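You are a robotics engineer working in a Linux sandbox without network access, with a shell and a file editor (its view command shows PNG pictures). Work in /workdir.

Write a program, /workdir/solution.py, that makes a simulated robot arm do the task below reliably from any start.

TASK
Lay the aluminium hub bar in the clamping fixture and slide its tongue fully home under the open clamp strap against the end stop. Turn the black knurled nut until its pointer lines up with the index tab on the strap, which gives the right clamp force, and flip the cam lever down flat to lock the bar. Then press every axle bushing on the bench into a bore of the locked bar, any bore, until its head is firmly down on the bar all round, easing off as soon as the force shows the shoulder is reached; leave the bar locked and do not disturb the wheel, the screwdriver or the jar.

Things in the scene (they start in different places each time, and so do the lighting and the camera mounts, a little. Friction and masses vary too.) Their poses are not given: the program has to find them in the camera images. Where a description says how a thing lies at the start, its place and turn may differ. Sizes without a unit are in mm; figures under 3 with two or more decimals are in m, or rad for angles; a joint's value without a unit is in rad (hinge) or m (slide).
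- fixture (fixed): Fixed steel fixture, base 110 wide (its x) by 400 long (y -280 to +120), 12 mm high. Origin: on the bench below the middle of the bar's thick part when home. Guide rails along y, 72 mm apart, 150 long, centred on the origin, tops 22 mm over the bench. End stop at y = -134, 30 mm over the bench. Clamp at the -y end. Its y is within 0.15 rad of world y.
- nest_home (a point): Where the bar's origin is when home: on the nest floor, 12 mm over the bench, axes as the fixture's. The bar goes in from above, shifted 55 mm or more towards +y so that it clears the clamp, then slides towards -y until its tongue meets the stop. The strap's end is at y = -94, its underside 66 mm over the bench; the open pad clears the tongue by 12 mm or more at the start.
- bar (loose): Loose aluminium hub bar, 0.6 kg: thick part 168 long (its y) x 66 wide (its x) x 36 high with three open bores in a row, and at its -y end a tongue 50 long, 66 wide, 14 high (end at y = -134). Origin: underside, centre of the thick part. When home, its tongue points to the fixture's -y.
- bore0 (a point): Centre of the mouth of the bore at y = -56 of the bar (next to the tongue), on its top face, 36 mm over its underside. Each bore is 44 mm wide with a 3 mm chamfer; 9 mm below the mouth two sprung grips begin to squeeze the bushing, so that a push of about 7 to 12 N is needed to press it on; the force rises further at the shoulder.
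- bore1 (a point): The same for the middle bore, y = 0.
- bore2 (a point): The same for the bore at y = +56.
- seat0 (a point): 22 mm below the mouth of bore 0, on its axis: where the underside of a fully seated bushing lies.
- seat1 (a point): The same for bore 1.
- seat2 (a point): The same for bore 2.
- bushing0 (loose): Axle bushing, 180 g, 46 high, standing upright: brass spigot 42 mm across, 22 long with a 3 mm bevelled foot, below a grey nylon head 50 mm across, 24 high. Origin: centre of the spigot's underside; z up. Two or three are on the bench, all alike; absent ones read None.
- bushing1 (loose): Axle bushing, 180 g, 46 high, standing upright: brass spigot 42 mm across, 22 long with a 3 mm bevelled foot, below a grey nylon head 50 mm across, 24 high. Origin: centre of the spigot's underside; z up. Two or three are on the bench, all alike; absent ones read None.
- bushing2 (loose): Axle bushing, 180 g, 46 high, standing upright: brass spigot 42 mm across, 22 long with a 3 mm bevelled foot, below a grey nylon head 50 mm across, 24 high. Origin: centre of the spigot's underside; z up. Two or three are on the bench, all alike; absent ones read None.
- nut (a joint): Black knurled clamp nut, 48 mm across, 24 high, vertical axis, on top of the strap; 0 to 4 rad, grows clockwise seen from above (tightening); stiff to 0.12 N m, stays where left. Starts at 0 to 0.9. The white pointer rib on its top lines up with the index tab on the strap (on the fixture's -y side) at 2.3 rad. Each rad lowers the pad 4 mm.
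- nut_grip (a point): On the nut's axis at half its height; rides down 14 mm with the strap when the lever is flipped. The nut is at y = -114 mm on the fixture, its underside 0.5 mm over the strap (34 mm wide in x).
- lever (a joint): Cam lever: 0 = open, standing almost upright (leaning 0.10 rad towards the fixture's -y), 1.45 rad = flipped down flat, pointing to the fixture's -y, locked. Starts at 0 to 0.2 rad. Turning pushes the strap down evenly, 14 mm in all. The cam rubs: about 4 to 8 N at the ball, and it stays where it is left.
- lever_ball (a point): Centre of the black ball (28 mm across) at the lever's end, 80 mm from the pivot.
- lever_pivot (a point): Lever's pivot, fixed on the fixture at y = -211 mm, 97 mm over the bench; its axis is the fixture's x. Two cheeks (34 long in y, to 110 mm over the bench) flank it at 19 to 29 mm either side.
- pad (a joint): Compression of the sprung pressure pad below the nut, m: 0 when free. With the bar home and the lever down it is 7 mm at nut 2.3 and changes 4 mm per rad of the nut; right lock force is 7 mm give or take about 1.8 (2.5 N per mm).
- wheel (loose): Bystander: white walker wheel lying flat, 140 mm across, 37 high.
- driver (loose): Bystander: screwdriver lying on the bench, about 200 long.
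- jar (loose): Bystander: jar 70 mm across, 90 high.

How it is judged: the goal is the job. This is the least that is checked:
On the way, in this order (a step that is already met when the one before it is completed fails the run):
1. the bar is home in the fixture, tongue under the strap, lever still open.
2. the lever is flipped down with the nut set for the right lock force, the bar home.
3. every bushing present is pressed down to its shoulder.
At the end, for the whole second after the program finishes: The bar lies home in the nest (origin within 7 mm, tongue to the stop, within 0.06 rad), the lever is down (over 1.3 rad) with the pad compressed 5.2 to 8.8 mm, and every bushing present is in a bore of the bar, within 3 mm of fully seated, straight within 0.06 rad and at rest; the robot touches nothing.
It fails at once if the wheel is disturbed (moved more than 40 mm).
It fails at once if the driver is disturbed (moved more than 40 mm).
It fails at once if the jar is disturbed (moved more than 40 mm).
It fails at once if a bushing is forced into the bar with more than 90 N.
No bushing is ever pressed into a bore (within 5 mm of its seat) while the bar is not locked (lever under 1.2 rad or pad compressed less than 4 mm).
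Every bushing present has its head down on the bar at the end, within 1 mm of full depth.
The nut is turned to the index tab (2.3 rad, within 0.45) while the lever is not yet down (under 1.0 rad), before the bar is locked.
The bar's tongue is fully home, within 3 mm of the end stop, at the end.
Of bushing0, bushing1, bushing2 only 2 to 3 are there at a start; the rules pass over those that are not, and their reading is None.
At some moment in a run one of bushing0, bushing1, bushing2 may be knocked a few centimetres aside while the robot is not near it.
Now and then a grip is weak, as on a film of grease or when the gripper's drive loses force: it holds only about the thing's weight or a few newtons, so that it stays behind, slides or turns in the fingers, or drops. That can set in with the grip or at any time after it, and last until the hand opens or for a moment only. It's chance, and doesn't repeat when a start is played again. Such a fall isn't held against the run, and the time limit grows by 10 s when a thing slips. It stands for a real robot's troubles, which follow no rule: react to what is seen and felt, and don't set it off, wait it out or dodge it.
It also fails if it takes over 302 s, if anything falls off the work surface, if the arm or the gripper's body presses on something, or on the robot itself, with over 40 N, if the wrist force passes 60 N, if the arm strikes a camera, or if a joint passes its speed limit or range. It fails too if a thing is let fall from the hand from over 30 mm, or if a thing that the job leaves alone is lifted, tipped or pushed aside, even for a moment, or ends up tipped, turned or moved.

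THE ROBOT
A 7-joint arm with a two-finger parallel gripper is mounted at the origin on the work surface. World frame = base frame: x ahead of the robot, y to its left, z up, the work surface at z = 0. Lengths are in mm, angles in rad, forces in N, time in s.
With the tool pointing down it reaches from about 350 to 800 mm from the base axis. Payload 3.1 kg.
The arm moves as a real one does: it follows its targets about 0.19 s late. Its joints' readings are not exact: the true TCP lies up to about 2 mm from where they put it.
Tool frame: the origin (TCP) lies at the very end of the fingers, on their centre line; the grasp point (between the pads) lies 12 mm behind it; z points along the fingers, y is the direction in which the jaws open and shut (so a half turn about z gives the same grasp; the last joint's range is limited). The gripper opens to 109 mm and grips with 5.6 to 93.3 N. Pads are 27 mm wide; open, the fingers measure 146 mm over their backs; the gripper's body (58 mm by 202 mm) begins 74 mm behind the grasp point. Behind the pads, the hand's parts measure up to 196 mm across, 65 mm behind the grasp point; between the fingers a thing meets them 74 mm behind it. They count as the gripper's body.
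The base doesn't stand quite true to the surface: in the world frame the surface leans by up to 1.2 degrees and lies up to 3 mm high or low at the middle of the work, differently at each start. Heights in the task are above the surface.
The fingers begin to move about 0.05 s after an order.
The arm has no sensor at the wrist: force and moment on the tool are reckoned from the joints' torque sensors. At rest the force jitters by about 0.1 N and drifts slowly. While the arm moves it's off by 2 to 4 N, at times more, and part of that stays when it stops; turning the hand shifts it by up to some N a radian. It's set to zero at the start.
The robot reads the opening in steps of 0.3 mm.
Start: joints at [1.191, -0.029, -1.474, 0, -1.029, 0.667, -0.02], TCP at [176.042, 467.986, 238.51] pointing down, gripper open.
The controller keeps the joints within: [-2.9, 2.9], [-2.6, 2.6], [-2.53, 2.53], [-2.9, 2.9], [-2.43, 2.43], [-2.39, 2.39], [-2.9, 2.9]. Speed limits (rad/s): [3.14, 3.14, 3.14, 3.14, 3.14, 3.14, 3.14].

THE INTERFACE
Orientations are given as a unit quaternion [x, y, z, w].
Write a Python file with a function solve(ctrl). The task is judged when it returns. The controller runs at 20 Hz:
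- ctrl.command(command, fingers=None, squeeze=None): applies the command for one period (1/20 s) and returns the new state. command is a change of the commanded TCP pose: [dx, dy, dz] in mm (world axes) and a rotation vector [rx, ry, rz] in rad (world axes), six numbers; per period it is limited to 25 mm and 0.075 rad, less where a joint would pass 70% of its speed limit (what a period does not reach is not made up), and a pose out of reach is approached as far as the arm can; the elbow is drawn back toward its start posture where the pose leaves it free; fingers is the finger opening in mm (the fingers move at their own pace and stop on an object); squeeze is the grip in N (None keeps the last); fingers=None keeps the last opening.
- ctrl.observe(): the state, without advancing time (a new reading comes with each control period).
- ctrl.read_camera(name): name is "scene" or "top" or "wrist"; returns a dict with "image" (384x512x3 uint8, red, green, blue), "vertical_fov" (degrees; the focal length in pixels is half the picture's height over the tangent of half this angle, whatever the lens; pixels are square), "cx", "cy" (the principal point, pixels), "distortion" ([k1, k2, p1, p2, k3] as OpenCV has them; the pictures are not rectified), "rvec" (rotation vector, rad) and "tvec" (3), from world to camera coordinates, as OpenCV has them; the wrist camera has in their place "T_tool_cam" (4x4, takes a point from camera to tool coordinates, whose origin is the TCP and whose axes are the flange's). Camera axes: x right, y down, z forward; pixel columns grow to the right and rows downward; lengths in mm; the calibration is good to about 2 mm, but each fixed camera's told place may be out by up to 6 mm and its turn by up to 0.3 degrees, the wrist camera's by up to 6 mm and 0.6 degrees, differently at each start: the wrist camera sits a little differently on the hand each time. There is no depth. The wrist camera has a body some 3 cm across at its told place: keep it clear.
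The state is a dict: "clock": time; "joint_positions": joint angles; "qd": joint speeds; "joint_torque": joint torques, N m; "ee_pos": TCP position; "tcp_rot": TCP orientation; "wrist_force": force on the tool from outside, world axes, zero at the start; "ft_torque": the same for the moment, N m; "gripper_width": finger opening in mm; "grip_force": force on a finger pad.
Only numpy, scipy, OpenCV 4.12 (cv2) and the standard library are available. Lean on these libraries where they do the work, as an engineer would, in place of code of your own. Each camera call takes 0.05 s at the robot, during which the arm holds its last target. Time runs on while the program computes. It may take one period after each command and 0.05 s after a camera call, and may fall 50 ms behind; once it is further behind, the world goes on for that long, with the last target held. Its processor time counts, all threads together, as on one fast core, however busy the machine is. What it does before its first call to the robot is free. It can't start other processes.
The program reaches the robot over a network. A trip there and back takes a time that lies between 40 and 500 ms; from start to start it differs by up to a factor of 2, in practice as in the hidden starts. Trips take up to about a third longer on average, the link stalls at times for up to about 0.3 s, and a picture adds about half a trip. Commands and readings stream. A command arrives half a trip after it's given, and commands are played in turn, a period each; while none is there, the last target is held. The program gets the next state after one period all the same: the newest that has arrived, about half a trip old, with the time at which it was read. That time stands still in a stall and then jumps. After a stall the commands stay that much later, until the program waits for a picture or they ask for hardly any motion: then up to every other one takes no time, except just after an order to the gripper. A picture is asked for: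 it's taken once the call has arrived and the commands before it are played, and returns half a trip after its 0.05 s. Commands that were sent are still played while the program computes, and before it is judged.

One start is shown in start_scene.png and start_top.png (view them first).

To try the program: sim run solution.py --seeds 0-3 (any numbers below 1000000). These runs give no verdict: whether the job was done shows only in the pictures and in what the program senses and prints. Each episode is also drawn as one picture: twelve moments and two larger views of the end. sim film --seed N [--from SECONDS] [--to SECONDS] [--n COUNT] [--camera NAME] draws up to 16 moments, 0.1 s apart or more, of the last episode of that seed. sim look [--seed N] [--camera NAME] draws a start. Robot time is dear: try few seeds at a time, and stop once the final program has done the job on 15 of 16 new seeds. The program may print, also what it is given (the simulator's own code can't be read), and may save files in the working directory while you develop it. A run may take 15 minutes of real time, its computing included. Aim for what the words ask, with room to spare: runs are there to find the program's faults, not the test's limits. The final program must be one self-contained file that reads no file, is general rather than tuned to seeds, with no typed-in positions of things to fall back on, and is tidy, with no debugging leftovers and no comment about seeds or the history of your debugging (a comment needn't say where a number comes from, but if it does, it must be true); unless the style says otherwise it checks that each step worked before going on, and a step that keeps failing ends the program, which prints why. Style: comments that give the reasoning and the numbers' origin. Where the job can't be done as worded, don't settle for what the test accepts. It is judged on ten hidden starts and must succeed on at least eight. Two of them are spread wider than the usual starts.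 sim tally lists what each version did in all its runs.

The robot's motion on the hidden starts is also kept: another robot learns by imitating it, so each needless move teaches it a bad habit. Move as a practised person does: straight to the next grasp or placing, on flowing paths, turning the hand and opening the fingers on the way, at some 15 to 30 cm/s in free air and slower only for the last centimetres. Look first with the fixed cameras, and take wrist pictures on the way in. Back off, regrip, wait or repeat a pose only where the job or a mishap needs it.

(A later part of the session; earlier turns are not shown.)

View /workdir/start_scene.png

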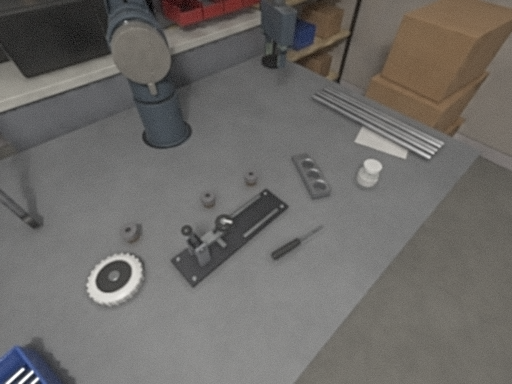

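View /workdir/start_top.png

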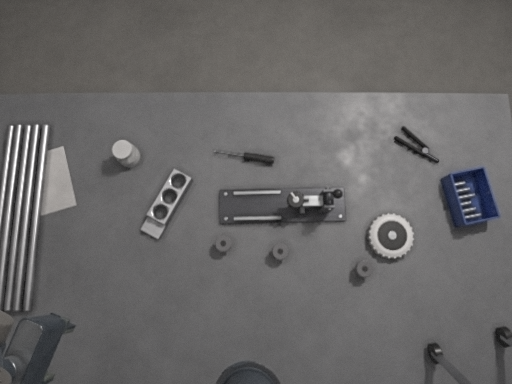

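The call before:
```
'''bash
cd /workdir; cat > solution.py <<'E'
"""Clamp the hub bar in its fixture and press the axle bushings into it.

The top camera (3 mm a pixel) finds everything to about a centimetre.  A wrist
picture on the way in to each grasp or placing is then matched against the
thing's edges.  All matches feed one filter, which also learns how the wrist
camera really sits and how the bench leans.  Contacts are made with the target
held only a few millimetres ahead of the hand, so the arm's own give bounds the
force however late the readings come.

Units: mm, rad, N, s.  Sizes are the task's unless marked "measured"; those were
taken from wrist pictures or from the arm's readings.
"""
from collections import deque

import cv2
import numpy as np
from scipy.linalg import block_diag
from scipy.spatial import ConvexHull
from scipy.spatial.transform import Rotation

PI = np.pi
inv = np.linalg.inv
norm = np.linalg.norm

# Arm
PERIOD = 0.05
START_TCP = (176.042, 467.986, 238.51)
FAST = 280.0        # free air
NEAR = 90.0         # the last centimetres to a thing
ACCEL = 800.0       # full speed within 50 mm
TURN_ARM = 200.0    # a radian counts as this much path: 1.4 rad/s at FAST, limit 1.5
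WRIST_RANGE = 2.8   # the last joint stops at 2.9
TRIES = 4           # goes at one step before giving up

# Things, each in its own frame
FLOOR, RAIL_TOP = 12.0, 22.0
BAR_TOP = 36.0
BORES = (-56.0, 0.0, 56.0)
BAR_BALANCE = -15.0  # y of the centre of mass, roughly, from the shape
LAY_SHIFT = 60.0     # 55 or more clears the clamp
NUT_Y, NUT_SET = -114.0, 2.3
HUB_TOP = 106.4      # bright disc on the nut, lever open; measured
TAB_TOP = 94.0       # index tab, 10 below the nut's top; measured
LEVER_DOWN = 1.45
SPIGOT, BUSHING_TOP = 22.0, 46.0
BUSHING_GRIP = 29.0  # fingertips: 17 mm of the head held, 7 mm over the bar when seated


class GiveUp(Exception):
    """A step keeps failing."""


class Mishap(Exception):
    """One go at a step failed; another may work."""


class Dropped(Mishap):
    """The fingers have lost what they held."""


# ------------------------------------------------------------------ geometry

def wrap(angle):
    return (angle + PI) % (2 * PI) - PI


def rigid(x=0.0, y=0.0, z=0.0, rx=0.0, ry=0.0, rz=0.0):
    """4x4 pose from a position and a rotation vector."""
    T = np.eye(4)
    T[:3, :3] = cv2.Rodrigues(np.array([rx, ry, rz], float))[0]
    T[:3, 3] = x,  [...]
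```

```text
0 0.44 2 [10.12  7.85  1.47] nut 0.33 [705. 345.] [-1.3  -1.14  0.27  1.25  1.22  6.35] [-15.  16.] 86 137.2
1 0.42 2 [10.71  8.42  1.72] nut 0.84 [655. 415.] [ 3.84 -0.25  0.06  0.54  3.55  4.68] [-15.  16.] 86 71.0
2 0.39 3 [12.54 12.5  11.95] nut 0.48 [695.  397.5] [-0.57 -1.66 -2.41  0.37 -1.35 -3.42] [-15.  16.] 86 47.6
3 0.38 3 [13.2  12.35 11.23] nut 0.60 [682.5 382.5] [ 0.31  1.68  2.2  -1.06  1.55  4.08] [-15.  16.] 86 42.8
4 0.41 3 [9.48 8.73 8.15] nut 0.87 [725.  352.5] [ 0.23  3.68 -3.21 -4.22  0.46  6.96] [-15.  16.] 86 19.9
5 0.39 2 [11.32 10.43  1.41] nut 0.33 [660. 390.] [-1.04  6.24 -1.67 -4.22 -0.28 -1.34] [-15.  16.] 86 101.7
6 0.41 3 [10.12  7.92  6.75] nut 0.51 [702.5 407.5] [-1.17  0.81  3.83 -0.09 -0.36  6.21] [-15.  16.] 86 200.8
7 0.44 3 [10.83 10.69 10.26] nut 0.18 [670. 395.] [1.67 1.55 1.04 0.19 1.46 6.15] [-15.  16.] 86 47.0
8 0.47 3 [13.43 13.27  7.64] nut 0.36 [735. 370.] [ 1.82  0.39  0.57 -1.03  1.04 -5.16] [-15.  16.] 86 86.6
9 0.53 3 [11.18 10.74 10.69] nut 0.09 [730. 390.] [-1.88  1.77  0.97 -1.8  -0.96  2.3 ] [-15.  16.] 86 112.8
10 0.43 3 [8.75 8.7  6.29] nut 0.15 [672.5 370. ] [ 3.62 -0.44 -3.8  -0.9   3.96  5.34] [-15.  16.] 86 43.7
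11 0.48 3 [10.6  10.27  8.55] nut 0.18 [705. 325.] [-1.5  -1.9  -2.87 -0.32 -1.95 -1.83] [-15.  16.] 86 27.9
12 0.47 2 [10.21  9.82  1.88] nut 0.63 [740. 365.] [ 0.77  2.88  3.71 -1.52  1.55  0.61] [-15.  16.] 86 71.4
13 0.47 2 [8.28 6.74 1.57] nut 0.06 [747.5 410. ] [-2.53  1.49  1.72 -1.35 -2.02 -0.79] [-15.  16.] 86 141.9
14 0.49 3 [12.04 11.85  9.  ] nut 0.33 [725. 415.] [-0.86 -0.46  0.09 -0.55  0.75  2.29] [-15.  16.] 86 71.0
15 0.54 2 [9.28 5.12 1.63] nut 0.12 [742.5 357.5] [5.12 1.83 3.99 0.24 4.74 0.82] [-15.  16.] 86 194.6
16 0.49 3 [11.62 10.82  8.63] nut 0.81 [695. 400.] [ 1.01 -1.49  2.1   1.09  1.09 -1.2 ] [-15.  16.] 86 65.5
17 0.47 3 [8.72 8.05 5.24] nut 0.63 [682.5 360. ] [ 1.1   4.44  3.91 -1.59  0.23 -3.59] [-15.  16.] 86 88.7
18 0.50 3 [13.4  11.24 11.09] nut 0.57 [710. 395.] [-0.44 -1.96  2.68  0.87 -0.94 -1.85] [-15.  16.] 86 94.6
19 0.48 2 [10.06  6.28  2.1 ] nut 0.36 [670.  357.5] [ 2.95  0.65 -0.63 -2.28  2.6  -4.61] [-15.  16.] 86 55.7
20 0.47 3 [12.66  8.88  7.05] nut 0.63 [660. 325.] [0.09 1.73 2.03 0.19 0.57 3.56] [-15.  16.] 86 147.6
21 0.50 3 [11.39  9.71  8.58] nut 0.39 [682.5 410. ] [-0.04  3.47  1.61 -1.98 -0.72  0.84] [-15.  16.] 86 26.8
22 0.49 2 [10.37  9.49  1.75] nut 0.69 [722.5 380. ] [-0.36  0.44 -2.4  -2.83  0.59  5.65] [-15.  16.] 86 78.0
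23 0.43 2 [11.21 10.61  2.36] nut 0.18 [672.5 392.5] [-0.31 -0.29  4.09  1.1  -0.18 -2.23] [-15.  16.] 86 56.4
24 0.52 3 [11.79 11.59 11.46] nut 0.69 [697.5 357.5] [ 4.38  6.52 -1.09 -5.08  3.39  4.58] [-15.  16.] 86 60.1
25 0.48 3 [9.88 9.4  6.79] nut 0.06 [732.5 370. ] [ 3.66 -0.39 -0.35 -1.03  4.31  5.41] [-15.  16.] 86 88.2
26 0.48 2 [9.51 8.87 1.94] nut 0.81 [667.5 377.5] [ 1.41 -2.47  0.16  1.37  1.4  -2.56] [-15.  16.] 86 16.8
27 0.51 3 [12.92 12.7  12.  ] nut 0.18 [720.  422.5] [-3.03  2.66 -2.11 -3.2  -2.46  1.94] [-45.  16.] 76 11.9
28 0.48 3 [11.29 11.04 10.28] nut 0.39 [722.5 392.5] [ 2.5   4.76 -1.3  -5.55  2.07  0.13] [-15.  16.] 86 71.0
29 0.49 2 [10.79 10.75  1.82] nut 0.90 [732.5 390. ] [-0.18 -1.47  1.74  0.36  1.    7.49] [-15.  16.] 86 115.9
30 0.44 3 [11.37 10.65  9.4 ] nut 0.24 [700. 410.] [ 0.32 -0.34 -3.36 -2.01  1.59  3.39] [-15.  16.] 86 51.2
31 0.47 3 [10.35 10.12 10.08] nut 0.57 [692.5 350. ] [-3.62  4.46  1.54 -3.12 -3.74 -4.19] [-15.  16.] 86 128.0
[ 0.5   1.16  0.41 -1.19  0.75  1.44] [2.13 2.39 2.31 1.85 1.97 3.78]
```

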